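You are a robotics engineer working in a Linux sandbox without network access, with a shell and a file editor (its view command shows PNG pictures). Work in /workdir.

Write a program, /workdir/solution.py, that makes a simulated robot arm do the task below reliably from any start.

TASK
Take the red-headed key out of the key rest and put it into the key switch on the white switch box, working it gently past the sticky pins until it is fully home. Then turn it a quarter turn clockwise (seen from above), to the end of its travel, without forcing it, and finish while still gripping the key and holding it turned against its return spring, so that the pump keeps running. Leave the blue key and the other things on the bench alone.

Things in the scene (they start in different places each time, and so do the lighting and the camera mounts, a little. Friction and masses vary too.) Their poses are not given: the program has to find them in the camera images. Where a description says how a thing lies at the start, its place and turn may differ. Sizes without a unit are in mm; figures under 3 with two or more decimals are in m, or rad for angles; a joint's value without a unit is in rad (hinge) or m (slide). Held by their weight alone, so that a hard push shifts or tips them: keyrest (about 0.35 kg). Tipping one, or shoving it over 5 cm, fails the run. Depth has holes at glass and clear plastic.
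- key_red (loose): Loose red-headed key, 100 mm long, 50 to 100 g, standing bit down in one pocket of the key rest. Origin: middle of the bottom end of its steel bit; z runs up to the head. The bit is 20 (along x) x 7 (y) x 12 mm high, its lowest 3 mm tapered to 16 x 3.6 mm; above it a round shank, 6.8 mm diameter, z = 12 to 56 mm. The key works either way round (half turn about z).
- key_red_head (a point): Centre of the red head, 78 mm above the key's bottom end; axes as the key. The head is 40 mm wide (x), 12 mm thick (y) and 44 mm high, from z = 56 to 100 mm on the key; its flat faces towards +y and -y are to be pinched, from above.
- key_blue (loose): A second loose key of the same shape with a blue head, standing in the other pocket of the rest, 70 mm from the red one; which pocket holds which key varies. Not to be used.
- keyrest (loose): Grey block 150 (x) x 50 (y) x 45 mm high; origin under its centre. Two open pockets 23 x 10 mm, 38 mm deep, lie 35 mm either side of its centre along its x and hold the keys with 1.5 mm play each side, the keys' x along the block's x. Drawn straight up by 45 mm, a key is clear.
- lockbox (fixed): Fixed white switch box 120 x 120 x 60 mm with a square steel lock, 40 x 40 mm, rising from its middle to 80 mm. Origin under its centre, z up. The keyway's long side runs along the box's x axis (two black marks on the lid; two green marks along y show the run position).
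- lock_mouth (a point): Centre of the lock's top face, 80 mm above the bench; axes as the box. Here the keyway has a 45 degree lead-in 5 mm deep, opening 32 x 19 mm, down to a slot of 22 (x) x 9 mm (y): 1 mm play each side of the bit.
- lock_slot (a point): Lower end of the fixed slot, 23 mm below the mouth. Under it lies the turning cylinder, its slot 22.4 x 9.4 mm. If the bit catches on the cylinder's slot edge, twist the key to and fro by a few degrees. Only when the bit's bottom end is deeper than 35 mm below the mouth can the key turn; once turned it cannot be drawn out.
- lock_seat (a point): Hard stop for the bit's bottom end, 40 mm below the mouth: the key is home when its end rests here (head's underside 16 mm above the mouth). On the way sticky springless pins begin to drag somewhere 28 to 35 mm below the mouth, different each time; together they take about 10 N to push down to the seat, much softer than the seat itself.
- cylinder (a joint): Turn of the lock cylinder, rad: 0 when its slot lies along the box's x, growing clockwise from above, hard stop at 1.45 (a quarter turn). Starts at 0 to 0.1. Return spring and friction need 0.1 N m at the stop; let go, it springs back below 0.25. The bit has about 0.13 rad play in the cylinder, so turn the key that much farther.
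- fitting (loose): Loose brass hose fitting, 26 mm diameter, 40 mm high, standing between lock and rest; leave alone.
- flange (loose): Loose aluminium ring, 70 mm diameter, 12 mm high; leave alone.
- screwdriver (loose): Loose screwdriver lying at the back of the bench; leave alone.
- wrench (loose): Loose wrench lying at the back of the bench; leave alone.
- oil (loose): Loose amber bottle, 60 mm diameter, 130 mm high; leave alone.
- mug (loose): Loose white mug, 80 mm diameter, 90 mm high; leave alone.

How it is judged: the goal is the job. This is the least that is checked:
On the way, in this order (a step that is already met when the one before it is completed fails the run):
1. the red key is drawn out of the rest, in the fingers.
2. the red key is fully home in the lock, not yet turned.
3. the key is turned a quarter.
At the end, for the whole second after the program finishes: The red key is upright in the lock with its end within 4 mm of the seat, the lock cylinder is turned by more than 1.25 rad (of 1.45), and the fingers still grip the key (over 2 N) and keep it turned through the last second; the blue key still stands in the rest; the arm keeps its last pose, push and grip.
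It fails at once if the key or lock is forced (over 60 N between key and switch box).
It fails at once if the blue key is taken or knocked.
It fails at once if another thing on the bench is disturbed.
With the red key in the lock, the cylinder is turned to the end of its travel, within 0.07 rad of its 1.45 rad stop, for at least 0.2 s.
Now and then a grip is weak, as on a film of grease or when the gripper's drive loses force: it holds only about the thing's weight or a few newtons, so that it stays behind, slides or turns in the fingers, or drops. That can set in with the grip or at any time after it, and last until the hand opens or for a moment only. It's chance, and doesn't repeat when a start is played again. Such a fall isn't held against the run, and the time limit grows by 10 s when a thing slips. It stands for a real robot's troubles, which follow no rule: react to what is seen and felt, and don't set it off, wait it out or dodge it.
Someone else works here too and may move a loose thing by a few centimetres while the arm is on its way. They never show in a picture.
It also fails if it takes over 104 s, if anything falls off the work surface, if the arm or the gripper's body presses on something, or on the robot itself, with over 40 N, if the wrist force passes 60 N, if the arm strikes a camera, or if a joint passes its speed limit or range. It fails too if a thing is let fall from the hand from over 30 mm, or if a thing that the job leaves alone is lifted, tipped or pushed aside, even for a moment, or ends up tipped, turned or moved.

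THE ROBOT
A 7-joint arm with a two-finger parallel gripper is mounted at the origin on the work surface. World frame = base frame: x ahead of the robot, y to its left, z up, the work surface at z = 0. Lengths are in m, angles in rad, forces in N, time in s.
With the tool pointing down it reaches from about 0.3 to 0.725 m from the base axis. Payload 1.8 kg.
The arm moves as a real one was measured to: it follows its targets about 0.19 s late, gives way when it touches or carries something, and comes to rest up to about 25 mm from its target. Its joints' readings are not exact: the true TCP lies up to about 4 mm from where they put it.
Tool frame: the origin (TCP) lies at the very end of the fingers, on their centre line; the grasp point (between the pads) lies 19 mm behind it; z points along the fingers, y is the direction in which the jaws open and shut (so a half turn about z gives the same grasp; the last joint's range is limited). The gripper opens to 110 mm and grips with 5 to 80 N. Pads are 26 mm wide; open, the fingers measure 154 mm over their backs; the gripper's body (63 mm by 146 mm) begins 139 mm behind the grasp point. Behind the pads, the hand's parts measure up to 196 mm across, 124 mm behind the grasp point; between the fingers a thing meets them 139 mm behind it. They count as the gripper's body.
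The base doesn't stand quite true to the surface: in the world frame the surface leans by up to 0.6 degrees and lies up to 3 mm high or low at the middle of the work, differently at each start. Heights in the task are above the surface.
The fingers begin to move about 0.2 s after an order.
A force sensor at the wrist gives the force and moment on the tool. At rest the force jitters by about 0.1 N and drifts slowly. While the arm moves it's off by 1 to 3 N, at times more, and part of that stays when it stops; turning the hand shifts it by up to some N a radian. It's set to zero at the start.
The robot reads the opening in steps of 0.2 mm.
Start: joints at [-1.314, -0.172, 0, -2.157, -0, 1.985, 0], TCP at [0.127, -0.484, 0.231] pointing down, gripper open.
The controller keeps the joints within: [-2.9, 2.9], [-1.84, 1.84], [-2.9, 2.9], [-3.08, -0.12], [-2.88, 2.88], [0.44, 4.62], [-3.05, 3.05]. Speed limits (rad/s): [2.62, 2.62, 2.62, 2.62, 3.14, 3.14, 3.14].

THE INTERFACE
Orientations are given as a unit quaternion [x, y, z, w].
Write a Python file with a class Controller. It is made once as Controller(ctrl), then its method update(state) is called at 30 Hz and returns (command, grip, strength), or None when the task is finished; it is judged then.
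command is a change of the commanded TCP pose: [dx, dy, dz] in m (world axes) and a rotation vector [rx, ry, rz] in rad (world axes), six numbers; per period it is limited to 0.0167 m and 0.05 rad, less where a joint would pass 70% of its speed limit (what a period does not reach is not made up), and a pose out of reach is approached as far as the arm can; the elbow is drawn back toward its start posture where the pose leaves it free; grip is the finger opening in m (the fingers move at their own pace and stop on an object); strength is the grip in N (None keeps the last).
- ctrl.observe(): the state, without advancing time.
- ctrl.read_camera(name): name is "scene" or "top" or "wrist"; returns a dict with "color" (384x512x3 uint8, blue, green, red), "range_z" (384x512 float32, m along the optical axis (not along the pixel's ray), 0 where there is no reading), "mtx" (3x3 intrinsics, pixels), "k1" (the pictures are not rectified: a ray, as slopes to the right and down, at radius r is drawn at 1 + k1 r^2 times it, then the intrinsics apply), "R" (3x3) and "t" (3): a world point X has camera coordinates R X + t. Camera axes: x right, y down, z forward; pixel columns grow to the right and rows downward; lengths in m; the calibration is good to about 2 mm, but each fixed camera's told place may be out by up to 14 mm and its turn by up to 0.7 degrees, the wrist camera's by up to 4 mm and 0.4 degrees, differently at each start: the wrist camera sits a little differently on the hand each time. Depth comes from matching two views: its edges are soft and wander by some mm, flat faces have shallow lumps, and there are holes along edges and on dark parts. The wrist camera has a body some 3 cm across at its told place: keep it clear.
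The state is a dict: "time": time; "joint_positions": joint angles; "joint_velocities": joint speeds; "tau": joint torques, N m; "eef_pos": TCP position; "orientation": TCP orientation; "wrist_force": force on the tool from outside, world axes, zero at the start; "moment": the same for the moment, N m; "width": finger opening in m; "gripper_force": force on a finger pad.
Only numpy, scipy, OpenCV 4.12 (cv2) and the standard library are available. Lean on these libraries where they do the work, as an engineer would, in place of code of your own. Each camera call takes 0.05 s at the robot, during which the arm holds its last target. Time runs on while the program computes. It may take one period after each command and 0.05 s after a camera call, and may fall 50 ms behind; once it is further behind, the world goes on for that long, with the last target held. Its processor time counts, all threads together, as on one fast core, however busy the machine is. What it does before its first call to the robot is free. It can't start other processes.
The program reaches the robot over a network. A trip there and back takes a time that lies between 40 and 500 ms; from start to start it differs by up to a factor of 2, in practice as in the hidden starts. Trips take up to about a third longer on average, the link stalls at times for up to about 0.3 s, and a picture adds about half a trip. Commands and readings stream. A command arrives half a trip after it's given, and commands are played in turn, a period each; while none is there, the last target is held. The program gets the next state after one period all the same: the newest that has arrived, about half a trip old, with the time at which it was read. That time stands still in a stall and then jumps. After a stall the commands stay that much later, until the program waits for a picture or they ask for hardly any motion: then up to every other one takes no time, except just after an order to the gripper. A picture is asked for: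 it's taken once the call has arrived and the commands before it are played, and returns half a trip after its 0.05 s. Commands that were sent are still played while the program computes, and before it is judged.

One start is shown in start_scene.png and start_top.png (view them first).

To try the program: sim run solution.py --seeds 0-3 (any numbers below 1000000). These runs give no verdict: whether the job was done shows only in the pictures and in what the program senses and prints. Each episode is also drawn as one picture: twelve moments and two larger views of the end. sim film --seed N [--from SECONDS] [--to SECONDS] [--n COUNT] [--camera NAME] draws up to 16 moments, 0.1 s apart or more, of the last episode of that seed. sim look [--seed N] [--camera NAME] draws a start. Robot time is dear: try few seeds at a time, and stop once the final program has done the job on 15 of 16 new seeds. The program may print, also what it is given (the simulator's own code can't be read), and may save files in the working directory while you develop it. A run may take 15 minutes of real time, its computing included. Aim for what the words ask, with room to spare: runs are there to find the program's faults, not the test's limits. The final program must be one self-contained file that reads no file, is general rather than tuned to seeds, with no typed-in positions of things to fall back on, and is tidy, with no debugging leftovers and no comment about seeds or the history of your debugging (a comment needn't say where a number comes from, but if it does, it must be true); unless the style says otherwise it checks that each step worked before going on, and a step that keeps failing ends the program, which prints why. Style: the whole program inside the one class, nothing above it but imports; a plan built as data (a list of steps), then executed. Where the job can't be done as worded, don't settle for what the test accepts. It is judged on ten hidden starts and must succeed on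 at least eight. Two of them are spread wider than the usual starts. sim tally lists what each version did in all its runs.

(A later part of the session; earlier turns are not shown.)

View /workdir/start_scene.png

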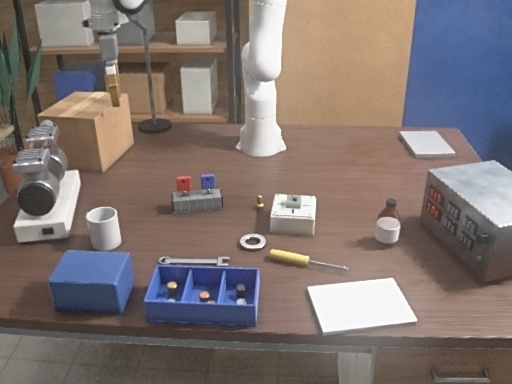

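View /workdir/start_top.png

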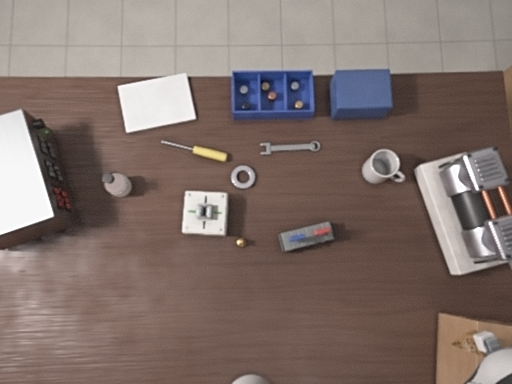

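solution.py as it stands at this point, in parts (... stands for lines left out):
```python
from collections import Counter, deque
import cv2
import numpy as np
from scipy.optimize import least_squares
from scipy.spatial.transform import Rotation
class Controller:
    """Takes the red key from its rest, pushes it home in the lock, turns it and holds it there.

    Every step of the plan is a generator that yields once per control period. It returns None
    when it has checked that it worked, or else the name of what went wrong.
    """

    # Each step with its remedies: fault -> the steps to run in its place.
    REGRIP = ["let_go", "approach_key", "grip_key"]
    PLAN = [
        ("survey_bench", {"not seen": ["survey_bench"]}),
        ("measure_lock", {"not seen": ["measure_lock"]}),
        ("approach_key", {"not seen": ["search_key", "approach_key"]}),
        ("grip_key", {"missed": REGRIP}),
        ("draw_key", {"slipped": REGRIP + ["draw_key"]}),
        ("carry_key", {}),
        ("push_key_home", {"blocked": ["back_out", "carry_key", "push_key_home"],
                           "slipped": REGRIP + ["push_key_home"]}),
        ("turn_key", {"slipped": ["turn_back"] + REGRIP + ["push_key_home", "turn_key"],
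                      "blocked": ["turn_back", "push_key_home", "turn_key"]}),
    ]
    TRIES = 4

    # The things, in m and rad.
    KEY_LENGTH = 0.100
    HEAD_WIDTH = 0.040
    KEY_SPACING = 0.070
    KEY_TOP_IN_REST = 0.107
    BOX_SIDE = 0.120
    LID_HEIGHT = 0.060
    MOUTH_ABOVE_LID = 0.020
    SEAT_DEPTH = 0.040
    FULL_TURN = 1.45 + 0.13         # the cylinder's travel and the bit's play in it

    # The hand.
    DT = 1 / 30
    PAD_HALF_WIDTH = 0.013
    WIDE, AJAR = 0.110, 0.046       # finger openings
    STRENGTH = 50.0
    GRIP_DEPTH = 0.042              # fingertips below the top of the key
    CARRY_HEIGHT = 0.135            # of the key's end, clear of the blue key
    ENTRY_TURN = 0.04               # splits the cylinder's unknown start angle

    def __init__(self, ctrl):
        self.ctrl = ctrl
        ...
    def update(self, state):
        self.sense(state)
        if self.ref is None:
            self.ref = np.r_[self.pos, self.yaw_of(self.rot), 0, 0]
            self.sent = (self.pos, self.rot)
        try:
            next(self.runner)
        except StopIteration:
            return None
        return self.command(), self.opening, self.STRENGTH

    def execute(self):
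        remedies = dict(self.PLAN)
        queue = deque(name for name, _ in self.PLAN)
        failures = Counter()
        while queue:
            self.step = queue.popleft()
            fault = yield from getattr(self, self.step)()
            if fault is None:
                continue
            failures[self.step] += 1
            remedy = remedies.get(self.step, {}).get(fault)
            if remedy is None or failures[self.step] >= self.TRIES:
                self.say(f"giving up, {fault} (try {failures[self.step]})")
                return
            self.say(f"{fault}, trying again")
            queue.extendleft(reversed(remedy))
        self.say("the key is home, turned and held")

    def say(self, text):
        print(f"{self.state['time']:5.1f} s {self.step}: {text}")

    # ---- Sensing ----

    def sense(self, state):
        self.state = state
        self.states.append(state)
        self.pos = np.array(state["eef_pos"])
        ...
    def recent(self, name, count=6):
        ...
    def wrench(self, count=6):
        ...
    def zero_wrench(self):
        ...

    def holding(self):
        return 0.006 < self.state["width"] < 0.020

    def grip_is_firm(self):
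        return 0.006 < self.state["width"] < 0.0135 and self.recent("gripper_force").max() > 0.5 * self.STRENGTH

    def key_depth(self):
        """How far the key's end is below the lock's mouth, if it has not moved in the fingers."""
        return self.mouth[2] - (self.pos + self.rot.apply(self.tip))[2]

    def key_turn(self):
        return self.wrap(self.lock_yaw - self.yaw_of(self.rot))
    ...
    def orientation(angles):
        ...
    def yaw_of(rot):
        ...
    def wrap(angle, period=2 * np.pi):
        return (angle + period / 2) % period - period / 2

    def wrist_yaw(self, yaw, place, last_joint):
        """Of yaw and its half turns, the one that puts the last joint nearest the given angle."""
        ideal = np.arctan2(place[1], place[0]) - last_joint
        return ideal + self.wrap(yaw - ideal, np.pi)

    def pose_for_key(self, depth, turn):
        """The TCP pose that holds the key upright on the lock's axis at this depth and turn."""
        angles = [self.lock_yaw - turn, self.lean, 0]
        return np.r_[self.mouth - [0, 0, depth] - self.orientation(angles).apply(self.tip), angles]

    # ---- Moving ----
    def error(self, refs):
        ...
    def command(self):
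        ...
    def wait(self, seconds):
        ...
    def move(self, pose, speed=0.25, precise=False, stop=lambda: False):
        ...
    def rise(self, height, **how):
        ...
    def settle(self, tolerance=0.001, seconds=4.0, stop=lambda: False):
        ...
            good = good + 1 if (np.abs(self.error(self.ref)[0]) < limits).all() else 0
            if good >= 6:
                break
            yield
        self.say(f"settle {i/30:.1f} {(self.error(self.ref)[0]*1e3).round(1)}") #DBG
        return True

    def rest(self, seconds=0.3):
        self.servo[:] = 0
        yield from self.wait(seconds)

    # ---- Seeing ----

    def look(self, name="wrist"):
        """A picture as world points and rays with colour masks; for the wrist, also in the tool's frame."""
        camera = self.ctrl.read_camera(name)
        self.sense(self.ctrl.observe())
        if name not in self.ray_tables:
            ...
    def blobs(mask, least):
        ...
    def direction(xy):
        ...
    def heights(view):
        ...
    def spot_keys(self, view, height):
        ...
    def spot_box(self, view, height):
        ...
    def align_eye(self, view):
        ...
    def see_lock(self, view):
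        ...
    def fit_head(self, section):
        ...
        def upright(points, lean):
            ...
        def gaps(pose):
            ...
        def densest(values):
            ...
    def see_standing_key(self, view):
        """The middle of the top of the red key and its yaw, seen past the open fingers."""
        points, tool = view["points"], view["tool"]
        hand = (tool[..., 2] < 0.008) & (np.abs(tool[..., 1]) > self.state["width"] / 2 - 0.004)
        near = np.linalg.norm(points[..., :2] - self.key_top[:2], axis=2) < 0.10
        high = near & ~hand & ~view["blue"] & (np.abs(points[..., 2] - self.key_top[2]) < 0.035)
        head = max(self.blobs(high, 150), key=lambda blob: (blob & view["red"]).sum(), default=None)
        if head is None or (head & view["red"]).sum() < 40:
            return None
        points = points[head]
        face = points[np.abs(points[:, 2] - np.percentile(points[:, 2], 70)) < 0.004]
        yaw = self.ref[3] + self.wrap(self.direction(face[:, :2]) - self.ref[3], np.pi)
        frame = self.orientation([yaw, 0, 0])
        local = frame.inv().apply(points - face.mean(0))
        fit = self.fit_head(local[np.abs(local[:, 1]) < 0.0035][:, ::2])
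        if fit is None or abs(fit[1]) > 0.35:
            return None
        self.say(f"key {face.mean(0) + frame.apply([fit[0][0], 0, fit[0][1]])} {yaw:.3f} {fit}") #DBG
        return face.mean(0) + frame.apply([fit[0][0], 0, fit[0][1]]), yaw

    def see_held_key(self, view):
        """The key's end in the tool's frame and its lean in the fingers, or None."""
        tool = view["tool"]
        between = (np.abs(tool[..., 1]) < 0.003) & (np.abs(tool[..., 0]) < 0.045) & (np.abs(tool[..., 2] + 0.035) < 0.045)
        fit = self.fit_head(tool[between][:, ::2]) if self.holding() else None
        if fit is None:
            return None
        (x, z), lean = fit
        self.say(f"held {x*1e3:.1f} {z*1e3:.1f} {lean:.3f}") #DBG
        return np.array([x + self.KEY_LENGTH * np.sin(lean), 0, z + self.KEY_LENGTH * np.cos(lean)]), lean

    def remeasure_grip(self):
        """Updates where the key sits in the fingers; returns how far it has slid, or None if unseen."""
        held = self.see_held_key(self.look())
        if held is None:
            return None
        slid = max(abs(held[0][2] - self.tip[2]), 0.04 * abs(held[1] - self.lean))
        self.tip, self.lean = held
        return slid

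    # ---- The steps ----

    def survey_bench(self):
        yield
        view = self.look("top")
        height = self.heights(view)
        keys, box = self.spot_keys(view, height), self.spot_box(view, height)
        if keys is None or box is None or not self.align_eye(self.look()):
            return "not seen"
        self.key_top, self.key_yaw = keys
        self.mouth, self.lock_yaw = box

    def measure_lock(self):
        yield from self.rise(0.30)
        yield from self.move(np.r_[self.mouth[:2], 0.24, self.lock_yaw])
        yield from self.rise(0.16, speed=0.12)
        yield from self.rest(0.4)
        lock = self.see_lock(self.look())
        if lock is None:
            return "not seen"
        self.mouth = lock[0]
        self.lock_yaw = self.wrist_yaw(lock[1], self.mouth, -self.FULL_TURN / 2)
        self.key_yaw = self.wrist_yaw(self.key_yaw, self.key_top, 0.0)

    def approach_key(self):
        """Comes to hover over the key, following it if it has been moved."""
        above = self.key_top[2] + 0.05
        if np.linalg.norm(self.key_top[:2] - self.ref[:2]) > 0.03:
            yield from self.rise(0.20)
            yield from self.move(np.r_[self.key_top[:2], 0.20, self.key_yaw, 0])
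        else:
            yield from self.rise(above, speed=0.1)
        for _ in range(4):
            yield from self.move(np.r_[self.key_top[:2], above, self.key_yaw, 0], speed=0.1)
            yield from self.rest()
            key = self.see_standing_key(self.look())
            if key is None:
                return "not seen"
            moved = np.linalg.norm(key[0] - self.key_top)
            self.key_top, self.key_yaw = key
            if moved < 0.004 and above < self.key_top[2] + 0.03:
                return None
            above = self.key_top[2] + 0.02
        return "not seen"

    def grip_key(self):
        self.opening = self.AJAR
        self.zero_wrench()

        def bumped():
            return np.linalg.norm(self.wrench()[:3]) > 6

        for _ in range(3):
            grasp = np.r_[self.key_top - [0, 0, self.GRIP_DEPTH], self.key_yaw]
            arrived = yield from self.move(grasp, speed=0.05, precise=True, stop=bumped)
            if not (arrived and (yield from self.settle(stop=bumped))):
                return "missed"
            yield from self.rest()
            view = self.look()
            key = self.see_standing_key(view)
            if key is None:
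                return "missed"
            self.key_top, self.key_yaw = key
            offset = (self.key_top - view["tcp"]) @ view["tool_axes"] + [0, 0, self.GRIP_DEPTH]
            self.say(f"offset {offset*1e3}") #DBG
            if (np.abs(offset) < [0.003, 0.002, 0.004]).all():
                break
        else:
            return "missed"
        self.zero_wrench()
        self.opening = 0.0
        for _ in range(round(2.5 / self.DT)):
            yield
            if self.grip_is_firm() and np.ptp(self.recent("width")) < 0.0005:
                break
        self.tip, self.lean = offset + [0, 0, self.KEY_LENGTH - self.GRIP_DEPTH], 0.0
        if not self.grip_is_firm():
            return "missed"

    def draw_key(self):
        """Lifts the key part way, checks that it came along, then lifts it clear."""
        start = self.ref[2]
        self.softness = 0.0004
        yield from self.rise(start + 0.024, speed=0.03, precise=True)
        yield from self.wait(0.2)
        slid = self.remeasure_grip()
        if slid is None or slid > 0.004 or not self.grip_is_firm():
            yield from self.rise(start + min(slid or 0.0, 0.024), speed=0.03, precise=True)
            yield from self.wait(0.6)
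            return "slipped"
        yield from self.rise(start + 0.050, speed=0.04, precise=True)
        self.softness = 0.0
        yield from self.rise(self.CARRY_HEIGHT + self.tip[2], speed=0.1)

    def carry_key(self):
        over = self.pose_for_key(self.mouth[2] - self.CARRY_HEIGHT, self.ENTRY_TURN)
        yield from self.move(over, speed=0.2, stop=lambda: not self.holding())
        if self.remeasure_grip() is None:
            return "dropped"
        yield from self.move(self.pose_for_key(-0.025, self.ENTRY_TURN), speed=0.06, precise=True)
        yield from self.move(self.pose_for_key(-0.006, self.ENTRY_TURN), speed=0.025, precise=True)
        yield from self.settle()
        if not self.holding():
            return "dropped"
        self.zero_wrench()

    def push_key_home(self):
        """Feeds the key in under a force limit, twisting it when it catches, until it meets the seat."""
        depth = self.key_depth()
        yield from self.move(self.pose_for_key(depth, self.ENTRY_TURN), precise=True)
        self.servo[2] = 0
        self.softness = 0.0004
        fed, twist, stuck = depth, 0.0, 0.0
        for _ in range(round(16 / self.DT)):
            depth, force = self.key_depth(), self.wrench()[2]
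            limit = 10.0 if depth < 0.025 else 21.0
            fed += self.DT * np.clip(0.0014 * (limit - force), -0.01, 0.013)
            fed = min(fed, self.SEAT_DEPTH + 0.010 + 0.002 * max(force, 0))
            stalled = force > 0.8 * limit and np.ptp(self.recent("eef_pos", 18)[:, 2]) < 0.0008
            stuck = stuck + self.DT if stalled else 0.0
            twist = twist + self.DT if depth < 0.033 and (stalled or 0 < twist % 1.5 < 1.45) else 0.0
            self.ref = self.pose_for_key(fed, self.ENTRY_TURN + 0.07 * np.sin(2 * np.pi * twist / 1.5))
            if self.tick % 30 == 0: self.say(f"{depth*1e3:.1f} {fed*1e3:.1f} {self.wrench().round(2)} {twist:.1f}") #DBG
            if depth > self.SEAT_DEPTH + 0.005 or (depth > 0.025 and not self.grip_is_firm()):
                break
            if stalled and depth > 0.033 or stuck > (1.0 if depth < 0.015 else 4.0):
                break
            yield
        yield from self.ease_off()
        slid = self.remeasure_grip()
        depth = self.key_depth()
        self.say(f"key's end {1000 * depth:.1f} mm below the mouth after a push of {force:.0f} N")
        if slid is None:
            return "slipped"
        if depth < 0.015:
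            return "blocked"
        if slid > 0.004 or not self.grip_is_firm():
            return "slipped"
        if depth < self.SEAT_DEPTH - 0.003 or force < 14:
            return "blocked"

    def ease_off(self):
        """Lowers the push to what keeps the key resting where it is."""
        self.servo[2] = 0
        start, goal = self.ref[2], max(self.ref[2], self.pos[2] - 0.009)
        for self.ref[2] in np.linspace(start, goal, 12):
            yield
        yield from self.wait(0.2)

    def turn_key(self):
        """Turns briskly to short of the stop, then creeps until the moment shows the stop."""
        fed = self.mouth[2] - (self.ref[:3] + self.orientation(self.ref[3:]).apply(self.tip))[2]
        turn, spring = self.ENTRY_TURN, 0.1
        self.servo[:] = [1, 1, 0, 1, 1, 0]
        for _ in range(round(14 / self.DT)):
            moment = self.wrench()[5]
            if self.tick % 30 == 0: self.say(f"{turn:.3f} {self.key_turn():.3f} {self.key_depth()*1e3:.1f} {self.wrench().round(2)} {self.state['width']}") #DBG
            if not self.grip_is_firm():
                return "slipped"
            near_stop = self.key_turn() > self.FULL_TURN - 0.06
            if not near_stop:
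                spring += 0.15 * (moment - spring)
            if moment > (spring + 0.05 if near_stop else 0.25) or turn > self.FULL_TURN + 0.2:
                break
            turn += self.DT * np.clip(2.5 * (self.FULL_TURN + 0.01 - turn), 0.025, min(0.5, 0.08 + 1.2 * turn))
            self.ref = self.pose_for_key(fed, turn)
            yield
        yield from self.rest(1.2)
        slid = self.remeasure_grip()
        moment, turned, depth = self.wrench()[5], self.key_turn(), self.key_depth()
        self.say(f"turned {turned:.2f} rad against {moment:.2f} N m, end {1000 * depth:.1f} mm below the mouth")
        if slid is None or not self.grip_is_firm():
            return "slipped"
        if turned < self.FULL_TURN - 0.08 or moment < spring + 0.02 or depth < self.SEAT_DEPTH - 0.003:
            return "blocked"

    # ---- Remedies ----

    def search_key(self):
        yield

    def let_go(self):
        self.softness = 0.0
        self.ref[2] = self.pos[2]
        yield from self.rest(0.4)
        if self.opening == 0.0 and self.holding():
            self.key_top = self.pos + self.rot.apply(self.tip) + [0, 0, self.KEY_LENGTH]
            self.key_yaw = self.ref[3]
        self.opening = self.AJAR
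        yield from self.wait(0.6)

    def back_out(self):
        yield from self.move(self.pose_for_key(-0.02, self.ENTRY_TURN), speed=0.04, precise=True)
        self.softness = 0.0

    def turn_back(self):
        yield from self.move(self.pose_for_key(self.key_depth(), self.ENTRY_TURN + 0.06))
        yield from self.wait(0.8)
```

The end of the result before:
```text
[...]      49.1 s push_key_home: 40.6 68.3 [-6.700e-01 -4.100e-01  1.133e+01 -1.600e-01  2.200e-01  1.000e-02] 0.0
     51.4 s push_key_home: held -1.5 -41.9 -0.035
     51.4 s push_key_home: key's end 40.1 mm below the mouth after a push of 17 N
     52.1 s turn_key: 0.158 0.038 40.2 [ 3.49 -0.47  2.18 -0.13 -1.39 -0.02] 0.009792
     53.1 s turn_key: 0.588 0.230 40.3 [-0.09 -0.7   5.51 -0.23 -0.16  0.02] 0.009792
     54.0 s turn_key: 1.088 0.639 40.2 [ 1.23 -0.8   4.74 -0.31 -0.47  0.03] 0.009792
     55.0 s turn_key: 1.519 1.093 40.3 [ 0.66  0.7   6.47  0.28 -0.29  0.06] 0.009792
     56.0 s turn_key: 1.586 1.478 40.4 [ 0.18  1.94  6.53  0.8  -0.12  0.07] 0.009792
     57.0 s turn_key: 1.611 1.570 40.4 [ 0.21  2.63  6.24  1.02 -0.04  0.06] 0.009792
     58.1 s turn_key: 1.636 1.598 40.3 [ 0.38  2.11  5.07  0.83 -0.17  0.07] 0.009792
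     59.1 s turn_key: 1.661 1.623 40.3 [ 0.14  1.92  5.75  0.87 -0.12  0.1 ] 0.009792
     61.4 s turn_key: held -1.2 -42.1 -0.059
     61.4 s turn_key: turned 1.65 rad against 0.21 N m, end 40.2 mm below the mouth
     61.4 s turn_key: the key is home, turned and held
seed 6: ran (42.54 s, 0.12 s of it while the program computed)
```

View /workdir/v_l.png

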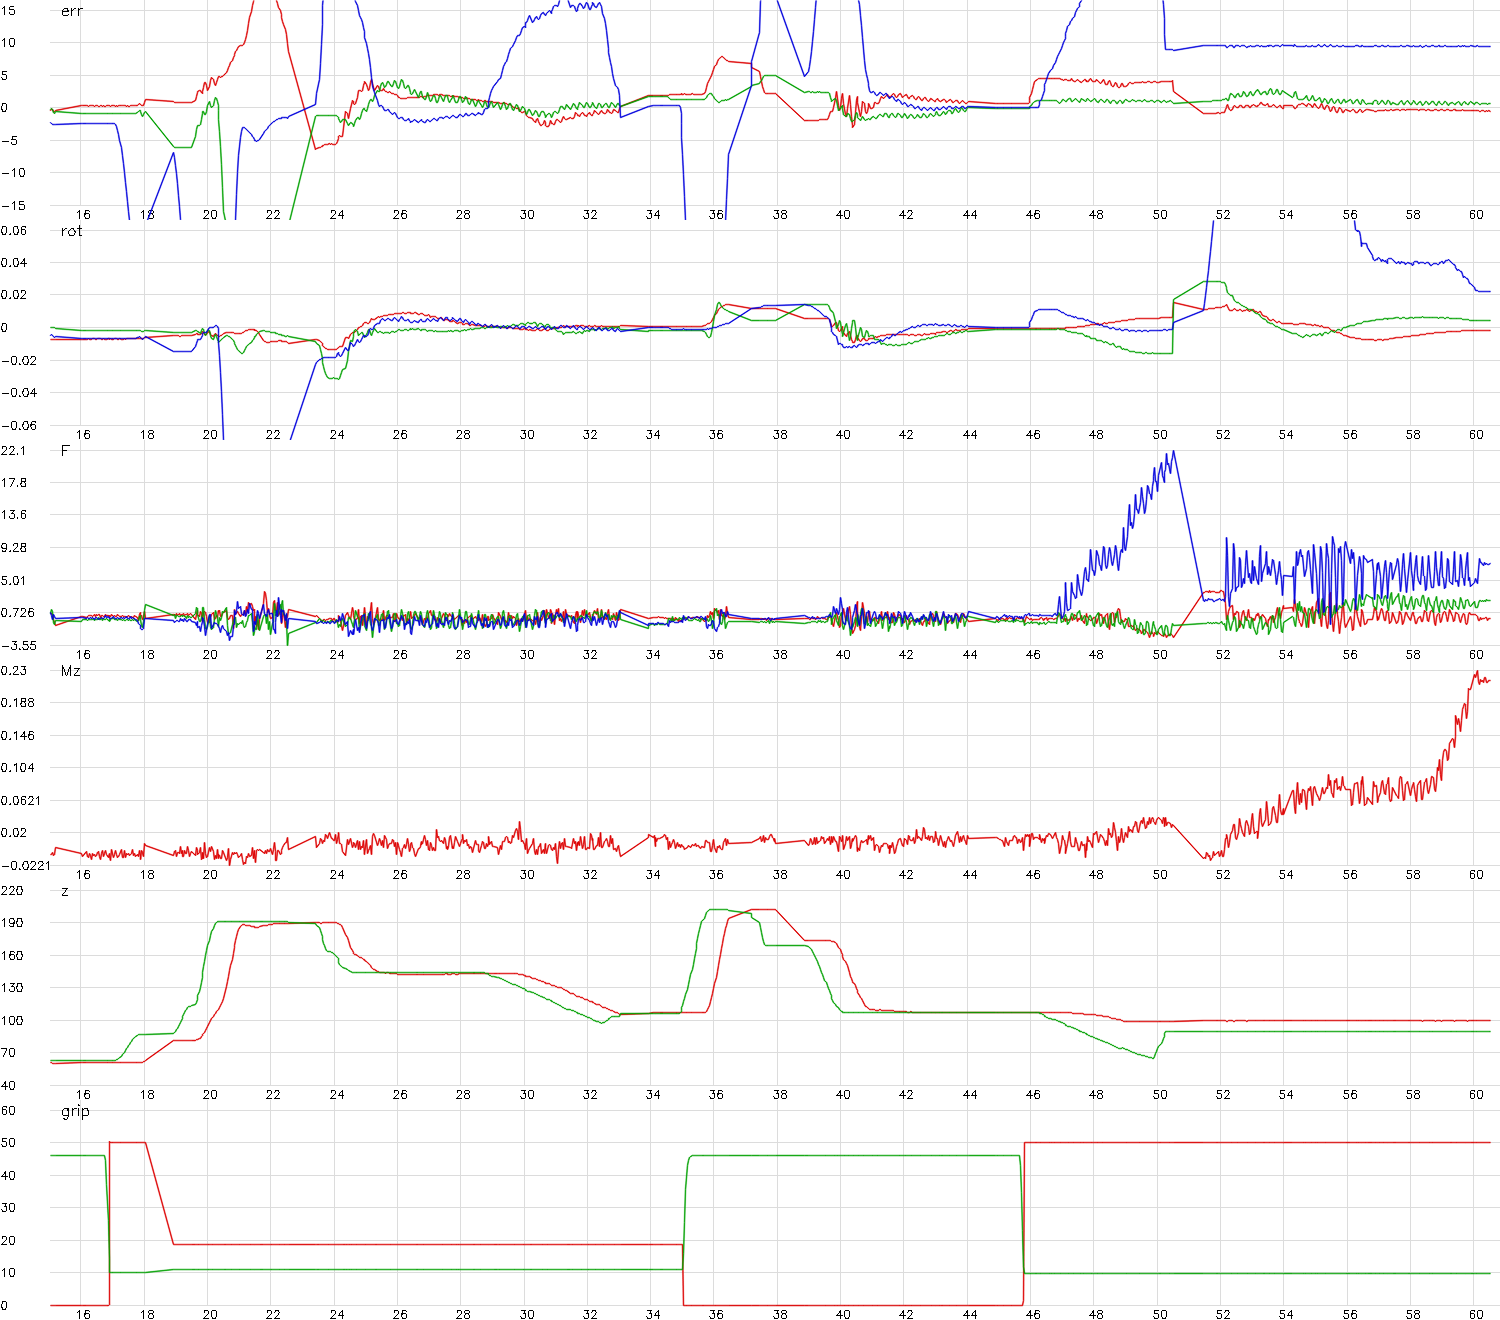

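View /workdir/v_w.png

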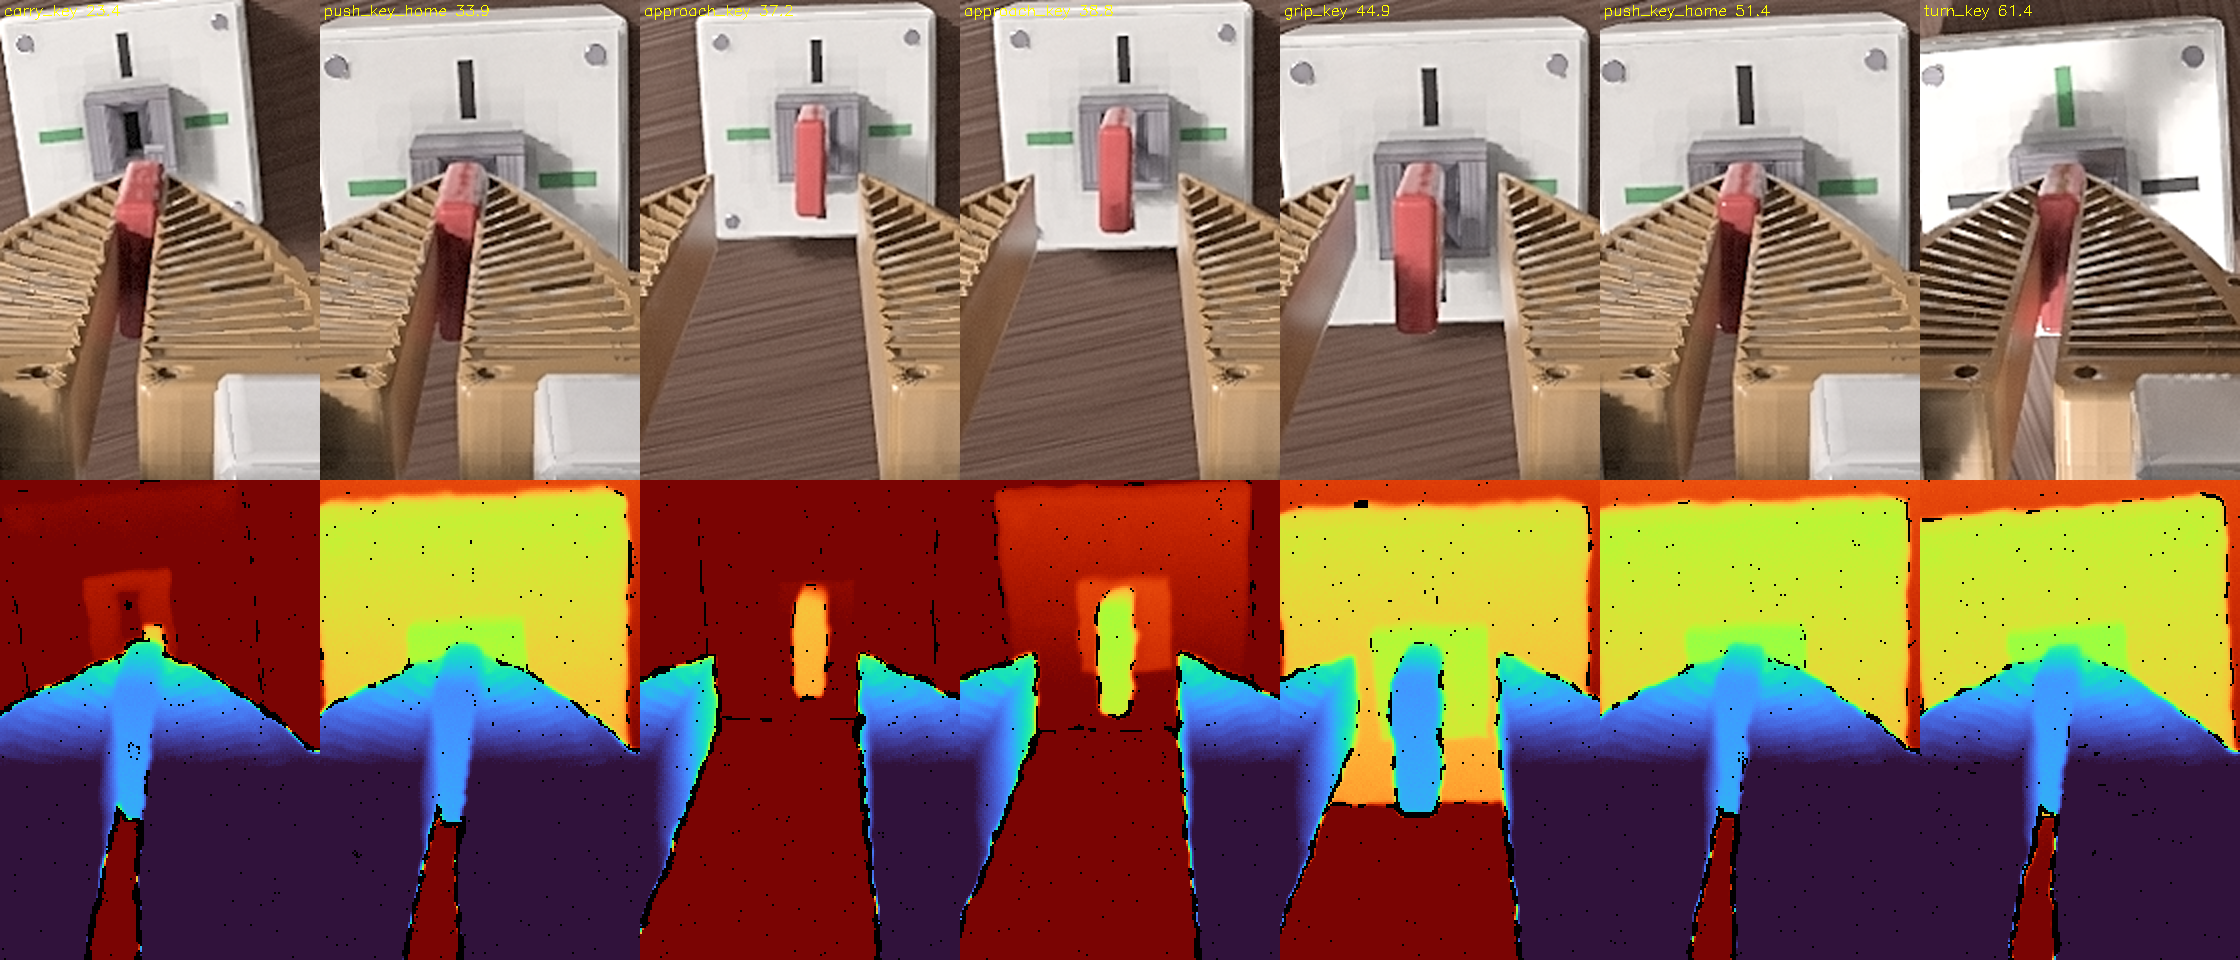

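```bash
cd /workdir; python3 - <<'E'
s=open('solution.py').read()
def rep(a,b,n=1):
    global s
    assert s.count(a)==n,(a,s.count(a))
    s=s.replace(a,b)
def between(a,b,new):
    global s
    i=s.index(a); j=s.index(b,i) if b else len(s)
    s=s[:i]+new+s[j:]
between("    # Each step with its remedies","    # The things",'''    # The steps in order. Those marked "fetch" are left out when the key already stands in the lock.
    PLAN = [
        {"step": "survey_bench"},
        {"step": "measure_lock"},
        {"step": "approach_key"},
        {"step": "grip_key"},
        {"step": "draw_key", "fetch": True},
        {"step": "carry_key", "fetch": True},
        {"step": "push_key_home"},
        {"step": "turn_key"},
    ]
    # (step, fault): the steps that put it right, the last being where the plan goes on.
    REMEDIES = {
        ("survey_bench", "things not seen"): ["survey_bench"],
        ("measure_lock", "lock not seen"): ["survey_again", "measure_lock"],
        ("approach_key", "key not seen"): ["search_key", "approach_key"],
        ("grip_key", "missed"): ["let_go", "approach_key"],
        ("draw_key", "slipped"): ["let_go", "approach_key"],
        ("carry_key", "dropped"): ["search_key", "approach_key"],
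        ("push_key_home", "dropped"): ["let_go", "approach_key"],
        ("push_key_home", "slipped"): ["let_go", "approach_key"],
        ("push_key_home", "blocked"): ["back_out", "push_key_home"],
        ("turn_key", "slipped"): ["turn_back", "let_go", "approach_key"],
        ("turn_key", "blocked"): ["turn_back", "push_key_home"],
        ("search_key", "key lies on the bench"): ["pick_up_key", "stand_key_in_lock", "approach_key"],
        ("pick_up_key", "missed"): ["search_key", "approach_key"],
        ("stand_key_in_lock", "dropped"): ["search_key", "approach_key"],
    }
    TRIES = 4

''')
between("    def execute(self):","    def say",'''    def execute(self):
        order = [entry["step"] for entry in self.PLAN]
        queue = deque(self.PLAN)
        failures = Counter()
        while queue:
            entry = queue.popleft()
            self.step = entry["step"]
            if entry.get("fetch") and np.linalg.norm(self.key_top[:2] - self.mouth[:2]) < 0.03:
                continue
            fault = yield from getattr(self, self.step)()
            if fault is None:
                continue
            failures[self.step] += 1
            remedy = self.REMEDIES.get((self.step, fault))
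            if remedy is None or failures[self.step] >= self.TRIES:
                self.say(f"giving up on try {failures[self.step]}: {fault}")
                return
            self.say(f"{fault}; next {', '.join(remedy)}")
            queue = deque([{"step": step} for step in remedy[:-1]] + self.PLAN[order.index(remedy[-1]):])
        self.say("the key is home, turned and held")

''')
rep('''"survey_again", "measure_lock"]''','''"withdraw", "survey_bench"]''')
rep('''            self.sent = (self.pos, self.rot)
''','''            self.sent = (self.pos, self.rot)
            self.lookout = self.ref + [0, 0, 0.07, 0, 0, 0]     # out of the top camera's way
''')
rep('''    HEAD_WIDTH = 0.040
''','''    HEAD_WIDTH = 0.040
    HEAD_CENTRE = 0.078             # above the key's end
''')
rep('''    WIDE, AJAR = 0.110, 0.046       # finger openings
''','''    WIDE = 0.110                    # finger openings: to look past them,
    AJAR = 0.046                    # around the head's faces,
    EDGEWISE = 0.062                # and around its edges
''')
rep('''self.recent("gripper_force").max() > 0.5 * self.STRENGTH''','''self.state["gripper_force"] > 0.7 * self.STRENGTH''')
rep('''    def rest(self, seconds=0.3):
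''','''    def pause(self, seconds=0.3):
        """Lets the dither die away, so that the arm holds still for a picture."""
''')
s=s.replace("self.rest(","self.pause(")
rep("(np.abs(tool[..., 2] + 0.035) < 0.045)","(np.abs(tool[..., 2] + 0.04) < 0.055)")
rep('''"""The middle of the top of the red key and its yaw, seen''','''"""The middle of the top of the red key, its yaw and its lean, seen''')
rep("fit[0][1]]), yaw\n","fit[0][1]]), yaw, fit[1]\n")
rep('''        held = self.see_held_key(self.look())
''','''        yield from self.pause()
        held = self.see_held_key(self.look())
''')
rep('''    def remeasure_grip''','''    def see_lying_key(self, view):
        """The centre of the fallen key's head and the unit vector from there to its end, or None."""
        points, height = view["points"], self.heights(view)
        raised = cv2.morphologyEx(((height > 0.007) & (height < 0.022)).astype(np.uint8), cv2.MORPH_CLOSE, np.ones((3, 3)))
        raised = cv2.morphologyEx(raised, cv2.MORPH_OPEN, cv2.getStructuringElement(cv2.MORPH_ELLIPSE, (21, 21)))
        head = max(self.blobs(raised, 600), key=lambda blob: (blob & view["red"]).sum(), default=None)
        if head is None or (head & view["red"]).sum() < 200:
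            return None
        centre = np.nanmean(points[head], axis=0)
        spread = np.linalg.norm(points[..., :2] - centre[:2], axis=2)
        steel = self.blobs((height > 0.003) & (height < 0.016) & (spread > 0.034) & (spread < 0.08), 60)
        if not steel:
            return None
        shank = min(steel, key=lambda blob: np.percentile(spread[blob], 5))
        toward = (points[shank].mean(0) - centre)[:2]
        toward /= np.linalg.norm(toward)
        face = points[spread < 0.015] - centre
        slope = np.polyfit(face[:, :2] @ toward, face[:, 2], 1)[0]
        centre[2] = np.nanmedian(points[spread < 0.015, 2]) - 0.006
        return centre, np.r_[toward, slope] / np.hypot(1, slope)

    def hand_is_clear(self, view, pose):
        """Whether the hand, opened edgewise, can come in along its axis to this pose."""
        points = view["points"][(self.heights(view) > 0.02) & (view["tool"][..., 2] > 0.01)]
        x, y, z = np.abs(self.orientation(pose[3:]).inv().apply(points - pose[:3])).T
        fingers = (x < 0.022) & (y < self.EDGEWISE / 2 + 0.012 + 0.3 * z)
        body = (z > 0.13) & (x < 0.045) & (y < 0.11)
        return (fingers | body).sum() < 15

    def remeasure_grip''')
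between("    # ---- The steps ----",None,'''    # ---- The steps ----

    def survey_bench(self):
        yield from self.pause(0.1)
        view = self.look("top")
        height = self.heights(view)
        keys, box = self.spot_keys(view, height), self.spot_box(view, height)
        if keys is None or box is None or not self.align_eye(self.look()):
            return "things not seen"
        self.key_top, self.key_yaw = keys
        self.mouth, self.lock_yaw = box

    def measure_lock(self):
        yield from self.move(self.lookout)
        yield from self.move(np.r_[self.mouth[:2], 0.24, self.lock_yaw])
        yield from self.rise(0.16, speed=0.12)
        yield from self.pause(0.4)
        lock = self.see_lock(self.look())
        if lock is None:
            return "lock not seen"
        self.mouth = lock[0]
        self.lock_yaw = self.wrist_yaw(lock[1], self.mouth, -self.FULL_TURN / 2)

    def approach_key(self):
        """Comes to hover over the key, following it if it has been moved."""
        self.key_yaw = self.wrist_yaw(self.key_yaw, self.key_top, 0.0)
        if np.linalg.norm(self.key_top[:2] - self.mouth[:2]) < 0.03:
            self.key_yaw = self.lock_yaw - self.ENTRY_TURN
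        above = self.key_top[2] + 0.05
        if np.linalg.norm(self.key_top[:2] - self.ref[:2]) > 0.05:
            yield from self.rise(max(self.ref[2], 0.20))
            yield from self.move(np.r_[self.key_top[:2], max(self.ref[2], above), self.key_yaw, 0])
        else:
            yield from self.rise(above, speed=0.1)
        for _ in range(4):
            yield from self.move(np.r_[self.key_top[:2], above, self.key_yaw, 0], speed=0.1)
            yield from self.pause()
            key = self.see_standing_key(self.look())
            if key is None:
                break
            moved = np.linalg.norm(key[0] - self.key_top)
            self.key_top, self.key_yaw, _ = key
            if moved < 0.004 and above < self.key_top[2] + 0.03:
                return None
            above = self.key_top[2] + 0.02
        return "key not seen"

    def grip_key(self):
        """Lowers the fingers around the head, centres them on it and closes them."""
        self.opening = self.AJAR
        self.zero_wrench()
        for _ in range(3):
            grasp = np.r_[self.key_top - [0, 0, self.GRIP_DEPTH], self.key_yaw]
            arrived = yield from self.move(grasp, speed=0.05, precise=True, stop=self.bumped)
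            if not (arrived and (yield from self.settle(stop=self.bumped))):
                return "missed"
            yield from self.pause()
            view = self.look()
            key = self.see_standing_key(view)
            if key is None:
                return "missed"
            self.key_top, self.key_yaw, self.lean = key
            top = (self.key_top - view["tcp"]) @ view["tool_axes"]
            self.say(f"offset {top*1e3}") #DBG
            if (np.abs(top + [0, 0, self.GRIP_DEPTH]) < [0.004, 0.002, 0.004]).all():
                break
        else:
            return "missed"
        self.tip = self.key_end(top[0], top[2], self.lean)
        self.zero_wrench()
        yield from self.close_fingers()
        if not self.grip_is_firm():
            return "missed"

    def draw_key(self):
        """Lifts the key part way, checks that it came along, then lifts it clear."""
        start = self.ref[2]
        self.softness = 0.0004
        yield from self.rise(start + 0.024, speed=0.02, precise=True)
        slid = yield from self.remeasure_grip()
        if slid is None or slid > 0.004 or not self.grip_is_firm():
            yield from self.rise(start + min(slid or 0.0, 0.024), speed=0.02, precise=True)
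            yield from self.wait(0.6)
            return "slipped"
        yield from self.rise(start + 0.052, speed=0.03, precise=True)
        self.softness = 0.0
        yield from self.rise(self.CARRY_HEIGHT + self.tip[2], speed=0.1)

    def carry_key(self):
        over = self.pose_for_key(self.mouth[2] - self.CARRY_HEIGHT, self.ENTRY_TURN)
        yield from self.move(over, speed=0.2, stop=lambda: not self.holding())
        if (yield from self.remeasure_grip()) is None:
            return "dropped"
        yield from self.hover(self.ENTRY_TURN)
        if not self.holding():
            return "dropped"

    def push_key_home(self):
        """Feeds the key in under a force limit, twisting it when it catches, until it meets the seat."""
        fed, twist, stuck = self.key_depth(), 0.0, 0.0
        yield from self.move(self.pose_for_key(fed, self.ENTRY_TURN), precise=True)
        self.servo[2] = 0
        self.softness = 0.0004
        for _ in range(round(16 / self.DT)):
            depth, force = self.key_depth(), self.wrench()[2]
            limit = 10.0 if depth < 0.025 else 21.0
            stalled = force > 0.8 * limit and np.ptp(self.recent("eef_pos", 18)[:, 2]) < 0.0008
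            stuck = stuck + self.DT if stalled else 0.0
            if stalled and depth > 0.033 or stuck > (1.5 if depth < 0.015 else 4.0):
                break
            if depth > self.SEAT_DEPTH + 0.005 or not (self.holding() if depth < 0.025 else self.grip_is_firm()):
                break
            # The arm is a soft spring: its target leads it into the lock, but far only against a force.
            fed += self.DT * np.clip(0.0014 * (limit - force), -0.01, 0.013)
            fed = min(fed, self.SEAT_DEPTH + 0.010 + 0.002 * max(force, 0))
            twist = twist + self.DT if stalled or 0 < twist % 1.5 < 1.45 else 0.0
            self.ref = self.pose_for_key(fed, self.ENTRY_TURN + 0.07 * np.sin(2 * np.pi * twist / 1.5))
            if self.tick % 30 == 0: self.say(f"{depth*1e3:.1f} {fed*1e3:.1f} {self.wrench().round(2)} {twist:.1f}") #DBG
            yield
        yield from self.rise(max(self.ref[2], self.pos[2] - 0.009), speed=0.08)
        slid = yield from self.remeasure_grip()
        if slid is None:
            return "dropped"
        depth = self.key_depth()
        self.say(f"key's end {1000 * depth:.1f} mm below the mouth after a push of {force:.0f} N")
        if depth > 0.015 and (slid > 0.004 or not self.grip_is_firm()):
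            return "slipped"
        if depth < self.SEAT_DEPTH - 0.003 or force < 14:
            return "blocked"

    def turn_key(self):
        """Turns briskly to short of the stop, then creeps until the moment rises above the spring's."""
        fed = self.key_depth() + 0.009
        turn, spring = self.ENTRY_TURN, 0.1
        self.servo[:] = [1, 1, 0, 1, 1, 0]
        while turn < self.FULL_TURN + 0.2:
            if not self.grip_is_firm():
                return "slipped"
            moment = self.wrench()[5]
            if self.tick % 30 == 0: self.say(f"{turn:.3f} {self.key_turn():.3f} {self.key_depth()*1e3:.1f} {self.wrench().round(2)} {self.state['width']}") #DBG
            near_stop = self.key_turn() > self.FULL_TURN - 0.06
            if not near_stop:
                spring += 0.15 * (moment - spring)
            if moment > (spring + 0.05 if near_stop else 0.25):
                break
            turn += self.DT * np.clip(2.5 * (self.FULL_TURN + 0.01 - turn), 0.025, min(0.5, 0.08 + 1.2 * turn))
            self.ref = self.pose_for_key(fed, turn)
            yield
        slid = yield from self.remeasure_grip()
        yield from self.wait(0.3)
        moment, turned, depth = self.wrench()[5], self.key_turn(), self.key_depth()
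        self.say(f"turned {turned:.2f} rad against {moment:.2f} N m, end {1000 * depth:.1f} mm below the mouth")
        if slid is None or not self.grip_is_firm():
            return "slipped"
        if turned < self.FULL_TURN - 0.03 or moment < spring + 0.02 or depth < self.SEAT_DEPTH - 0.003:
            return "blocked"

    # ---- Remedies ----

    def let_go(self):
        """Takes the load off the key and opens the fingers, leaving it standing."""
        self.softness = 0.0
        yield from self.rise(self.pos[2])
        if self.opening == 0.0:
            self.key_top = np.r_[self.pos[:2], (self.pos + self.rot.apply(self.tip))[2] + self.KEY_LENGTH]
            if np.linalg.norm(self.key_top[:2] - self.mouth[:2]) < 0.03:
                self.key_top = self.top_in_lock()
            else:
                self.key_top[2] = self.KEY_TOP_IN_REST
        self.opening = self.AJAR
        yield from self.wait(0.5)

    def back_out(self):
        """Draws the key out of the lock and lines it up afresh."""
        yield from self.move(self.pose_for_key(-0.03, self.ENTRY_TURN), speed=0.04, precise=True)
        self.softness = 0.0
        yield from self.pause()
        lock = self.see_lock(self.look())
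        if lock is not None:
            self.mouth = lock[0]
        yield from self.remeasure_grip()
        yield from self.hover(self.ENTRY_TURN)

    def turn_back(self):
        yield from self.move(self.pose_for_key(self.key_depth(), self.ENTRY_TURN + 0.06))
        yield from self.wait(0.8)

    def withdraw(self):
        self.softness = 0.0
        yield from self.rise(self.lookout[2], speed=0.15)
        self.opening = self.WIDE
        yield from self.move(self.lookout, speed=0.3)
        yield from self.pause()

    def search_key(self):
        """Looks from above whether the key stands in the lock or the rest, or lies on the bench."""
        yield from self.withdraw()
        view = self.look("top")
        height = self.heights(view)
        at_lock = np.linalg.norm(view["points"][..., :2] - self.mouth[:2], axis=2) < 0.05
        in_rest = self.spot_keys(view, height)
        lying = max(self.blobs(view["red"] & (height > 0.006) & (height < 0.025), 80), key=np.sum, default=None)
        if (view["red"] & at_lock & (height > 0.125)).sum() >= 6:
            self.key_top = self.top_in_lock()
        elif in_rest is not None:
            self.key_top, self.key_yaw = in_rest
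        elif lying is not None:
            self.key_top = view["points"][lying].mean(0)
            return "key lies on the bench"
        else:
            return "key is nowhere that it can be gripped"

    def pick_up_key(self):
        """Grips the fallen key by the edges of its head, the hand leaning toward its end."""
        place = self.key_top[:2]
        yield from self.move(np.r_[place, self.ref[2], np.arctan2(place[1], place[0]), 0], speed=0.3)
        yield from self.rise(0.20, speed=0.15)
        yield from self.pause()
        view = self.look()
        key = self.see_lying_key(view)
        if key is None:
            return "key does not lie flat and free"
        centre, axis = key
        heading = np.arctan2(axis[1], axis[0])
        yaw = self.wrist_yaw(heading, place, 0.0)
        poses = [np.r_[centre + 0.006 * axis + [0, 0, self.PAD_HALF_WIDTH * np.sin(tilt) - 0.004],
                       yaw, -tilt * np.cos(yaw - heading), 0] for tilt in (0.6, 0.45, 0.3)]
        grasp = next((pose for pose in poses if self.hand_is_clear(view, pose)), None)
        self.say(f"{key} {grasp}") #DBG
        if grasp is None:
            return "no room for the hand"
        back = np.r_[self.orientation(grasp[3:]).apply([0, 0, -1]), 0, 0, 0]
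        self.opening = self.EDGEWISE
        yield from self.move(grasp + 0.17 * back)
        yield from self.move(grasp + 0.025 * back, speed=0.08, precise=True)
        yield from self.settle(0.002, 2.0)
        self.zero_wrench()
        yield from self.move(grasp, speed=0.02, precise=True, stop=self.bumped)
        yield from self.settle(0.0012, 2.5, stop=self.bumped)
        yield from self.pause()
        yield from self.close_fingers()
        held = self.rot.inv().apply([centre + self.HEAD_CENTRE * axis - self.pos, axis])
        self.tip, self.lean = held[0] * [1, 0, 1], np.arctan2(held[1, 0], held[1, 2])
        if not self.holding_edgewise():
            self.opening = self.EDGEWISE
            yield from self.wait(0.5)
            yield from self.move(grasp + 0.17 * back, speed=0.1)
            return "missed"
        yield from self.rise(0.23, speed=0.1)

    def stand_key_in_lock(self):
        """Swings the picked-up key upright, slips it into the keyway and lets go, to grip it properly."""
        bearing = np.arctan2(self.mouth[1], self.mouth[0])
        turns = [self.lock_yaw - bearing - self.wrap(self.lock_yaw - self.ENTRY_TURN + side - bearing)
                 for side in (-np.pi / 2, np.pi / 2)]
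        # The hand leans far over: have it lean toward the middle of the bench.
        turn = min(turns, key=lambda turn: self.mouth[1] * self.lean * np.sin(self.lock_yaw - turn))
        over = self.pose_for_key(-0.07, turn)
        yield from self.move(np.r_[over[:2], 0.25, over[3:]], speed=0.2)
        for shift in (0.0, 0.005, -0.005):
            centred = self.tip
            self.tip = centred + shift * np.array([np.cos(self.lean), 0, -np.sin(self.lean)])
            yield from self.hover(turn)
            if not self.holding_edgewise():
                return "dropped"
            self.servo[2], self.softness = 0, 0.0004
            for fed in np.linspace(-0.006, 0.036, 110):
                if self.key_depth() > 0.018 or self.wrench()[2] > 6:
                    break
                self.ref = self.pose_for_key(fed, turn)
                yield
            yield from self.wait(0.6)
            self.say(f"{self.key_depth()} {self.wrench().round(2)}") #DBG
            self.tip, self.softness = centred, 0.0
            if self.key_depth() > 0.012:
                yield from self.rise(self.pos[2])
                self.opening = self.EDGEWISE
                yield from self.wait(0.6)
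                self.key_top = self.top_in_lock()
                return None
        return "keyway not found"
''')
rep('''    def key_depth(self):''','''    def holding_edgewise(self):
        return abs(self.state["width"] - self.HEAD_WIDTH) < 0.006

    def bumped(self):
        return np.linalg.norm(self.wrench()[:3]) > 6

    def key_depth(self):''')
rep('''        return np.array([x + self.KEY_LENGTH * np.sin(lean), 0, z + self.KEY_LENGTH * np.cos(lean)]), lean
''','''        return self.key_end(x, z, lean), lean
''')
rep('''    def pose_for_key(''','''    def key_end(self, x, z, lean):
        """The held key's end in the tool's frame, from the middle of its top and its lean."""
        return np.array([x + self.KEY_LENGTH * np.sin(lean), 0, z + self.KEY_LENGTH * np.cos(lean)])

    def top_in_lock(self):
        """About where the top of the key is when it stands on the pins."""
        return self.mouth + [0, 0, self.KEY_LENGTH - 0.033]

    def pose_for_key(''')
rep('''    # ---- Seeing ----''','''    def hover(self, turn):
        """Brings the held key's end to rest just above the lock's mouth."""
        yield from self.move(self.pose_for_key(-0.025, turn), speed=0.06, precise=True)
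        yield from self.move(self.pose_for_key(-0.006, turn), speed=0.025, precise=True)
        yield from self.settle(0.0014)
        self.zero_wrench()

    def close_fingers(self):
        self.opening = 0.0
        for _ in range(round(2.0 / self.DT)):
            yield
            if self.recent("gripper_force").min() > 0.7 * self.STRENGTH:
                break

    # ---- Seeing ----''')
open('solution.py','w').write(s)
E
cat dev.py > drop.py; cat >> drop.py <<'E'
Logged=Controller
class Controller(Logged):
    n=0
    def update(s,st):
        r=super().update(st)
        if r is not None and s.step=='carry_key' or 0<s.n<100:
            s.n+=1
            a=20+s.id%25
            if a<s.n<a+12: return r[0],0.03,r[2]
        return r
E
sim run drop.py --seeds 10-13 > o.txt; grep -v -E "key: key \[|turn_key: [0-9]|push_key_home: -?[0-9]" o.txt
```

```text
seed 10: ran (30.99 s, 0.14 s of it while the program computed)
  peaks (forces smoothed over 0.04 s; joint_speed as a share of its limit): {'wrist_N': 4.23, 'joint_speed': 0.26}
  printed:
    id 35153
     13.4 s grip_key: settle 1.1 [-0.7  0.8  1.7 -1.7  3.4 -0. ]
     14.4 s grip_key: offset [  2.22129867  -1.04483178 -44.23644432]
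     17.4 s draw_key: held 2.7 -44.4 -0.011
     21.5 s carry_key: dropped; next search_key, approach_key
     25.7 s search_key: key lies on the bench; next pick_up_key, stand_key_in_lock, approach_key
     29.4 s pick_up_key: (array([ 0.48353377, -0.01222191,  0.00689422]), array([-0.11191095,  0.99367245, -0.00953981])) None
     29.4 s pick_up_key: giving up on try 1: no room for the hand
seed 11: ran (38.41 s, 0.13 s of it while the program computed)
  peaks (forces smoothed over 0.04 s; joint_speed as a share of its limit): {'wrist_N': 2.9, 'joint_speed': 0.29}
  printed:
    id 4052
     13.7 s grip_key: settle 0.9 [-0.2  0.8  1.7 -2.6  1.7 -4.8]
     14.8 s grip_key: offset [ -0.67996369  -2.58631588 -44.01159678]
     19.2 s grip_key: settle 4.0 [-0.8 -0.5  1.5 -0.2 -0.1 -1.1]
     20.4 s grip_key: offset [ -0.76273121  -0.75334901 -43.06976584]
     23.9 s draw_key: held -0.8 -43.3 -0.007
     28.5 s carry_key: dropped; next search_key, approach_key
     32.5 s search_key: key lies on the bench; next pick_up_key, stand_key_in_lock, approach_key
     36.7 s pick_up_key: (array([0.51678764, 0.0955006 , 0.004399  ]), array([ 0.53095458,  0.84726835, -0.01495231])) None
     36.7 s pick_up_key: giving up on try 1: no room for the hand
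seed 12: ran (28.18 s, 0.1 s of it while the program computed)
  peaks (forces smoothed over 0.04 s; joint_speed as a share of its limit): {'wrist_N': 2.85, 'joint_speed': 0.53}
  printed:
    id 13569
     13.8 s grip_key: settle 1.2 [-0.6 -0.6  2.2 -5.6  4.9 -3.4]
     14.8 s grip_key: offset [ -0.07407396  -1.39260471 -43.5981595 ]
     17.8 s draw_key: held 0.1 -43.7 -0.023
     22.3 s carry_key: dropped; next search_key, approach_key
     26.6 s search_key: giving up on try 1: key is nowhere that it can be gripped
seed 13: ran (32.51 s, 0.16 s of it while the program computed)
  peaks (forces smoothed over 0.04 s; joint_speed as a share of its limit): {'wrist_N': 2.86, 'joint_speed': 0.26}
  printed:
    id 4872
     17.2 s grip_key: settle 4.0 [-0.9  0.7  0.9  2.5  1.8  1.4]
     18.4 s grip_key: offset [ -2.14059476   0.54851927 -42.1241366 ]
     21.5 s draw_key: held -2.3 -42.2 0.017
     26.6 s carry_key: dropped; next search_key, approach_key
     30.9 s search_key: giving up on try 1: key is nowhere that it can be gripped
seed 10 drawn, picture: /workdir/pics/film_25_10.png
seed 11 drawn, picture: /workdir/pics/film_25_11.png
seed 12 drawn, picture: /workdir/pics/film_25_12.png
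seed 13 drawn, picture: /workdir/pics/film_25_13.png
4 run
```

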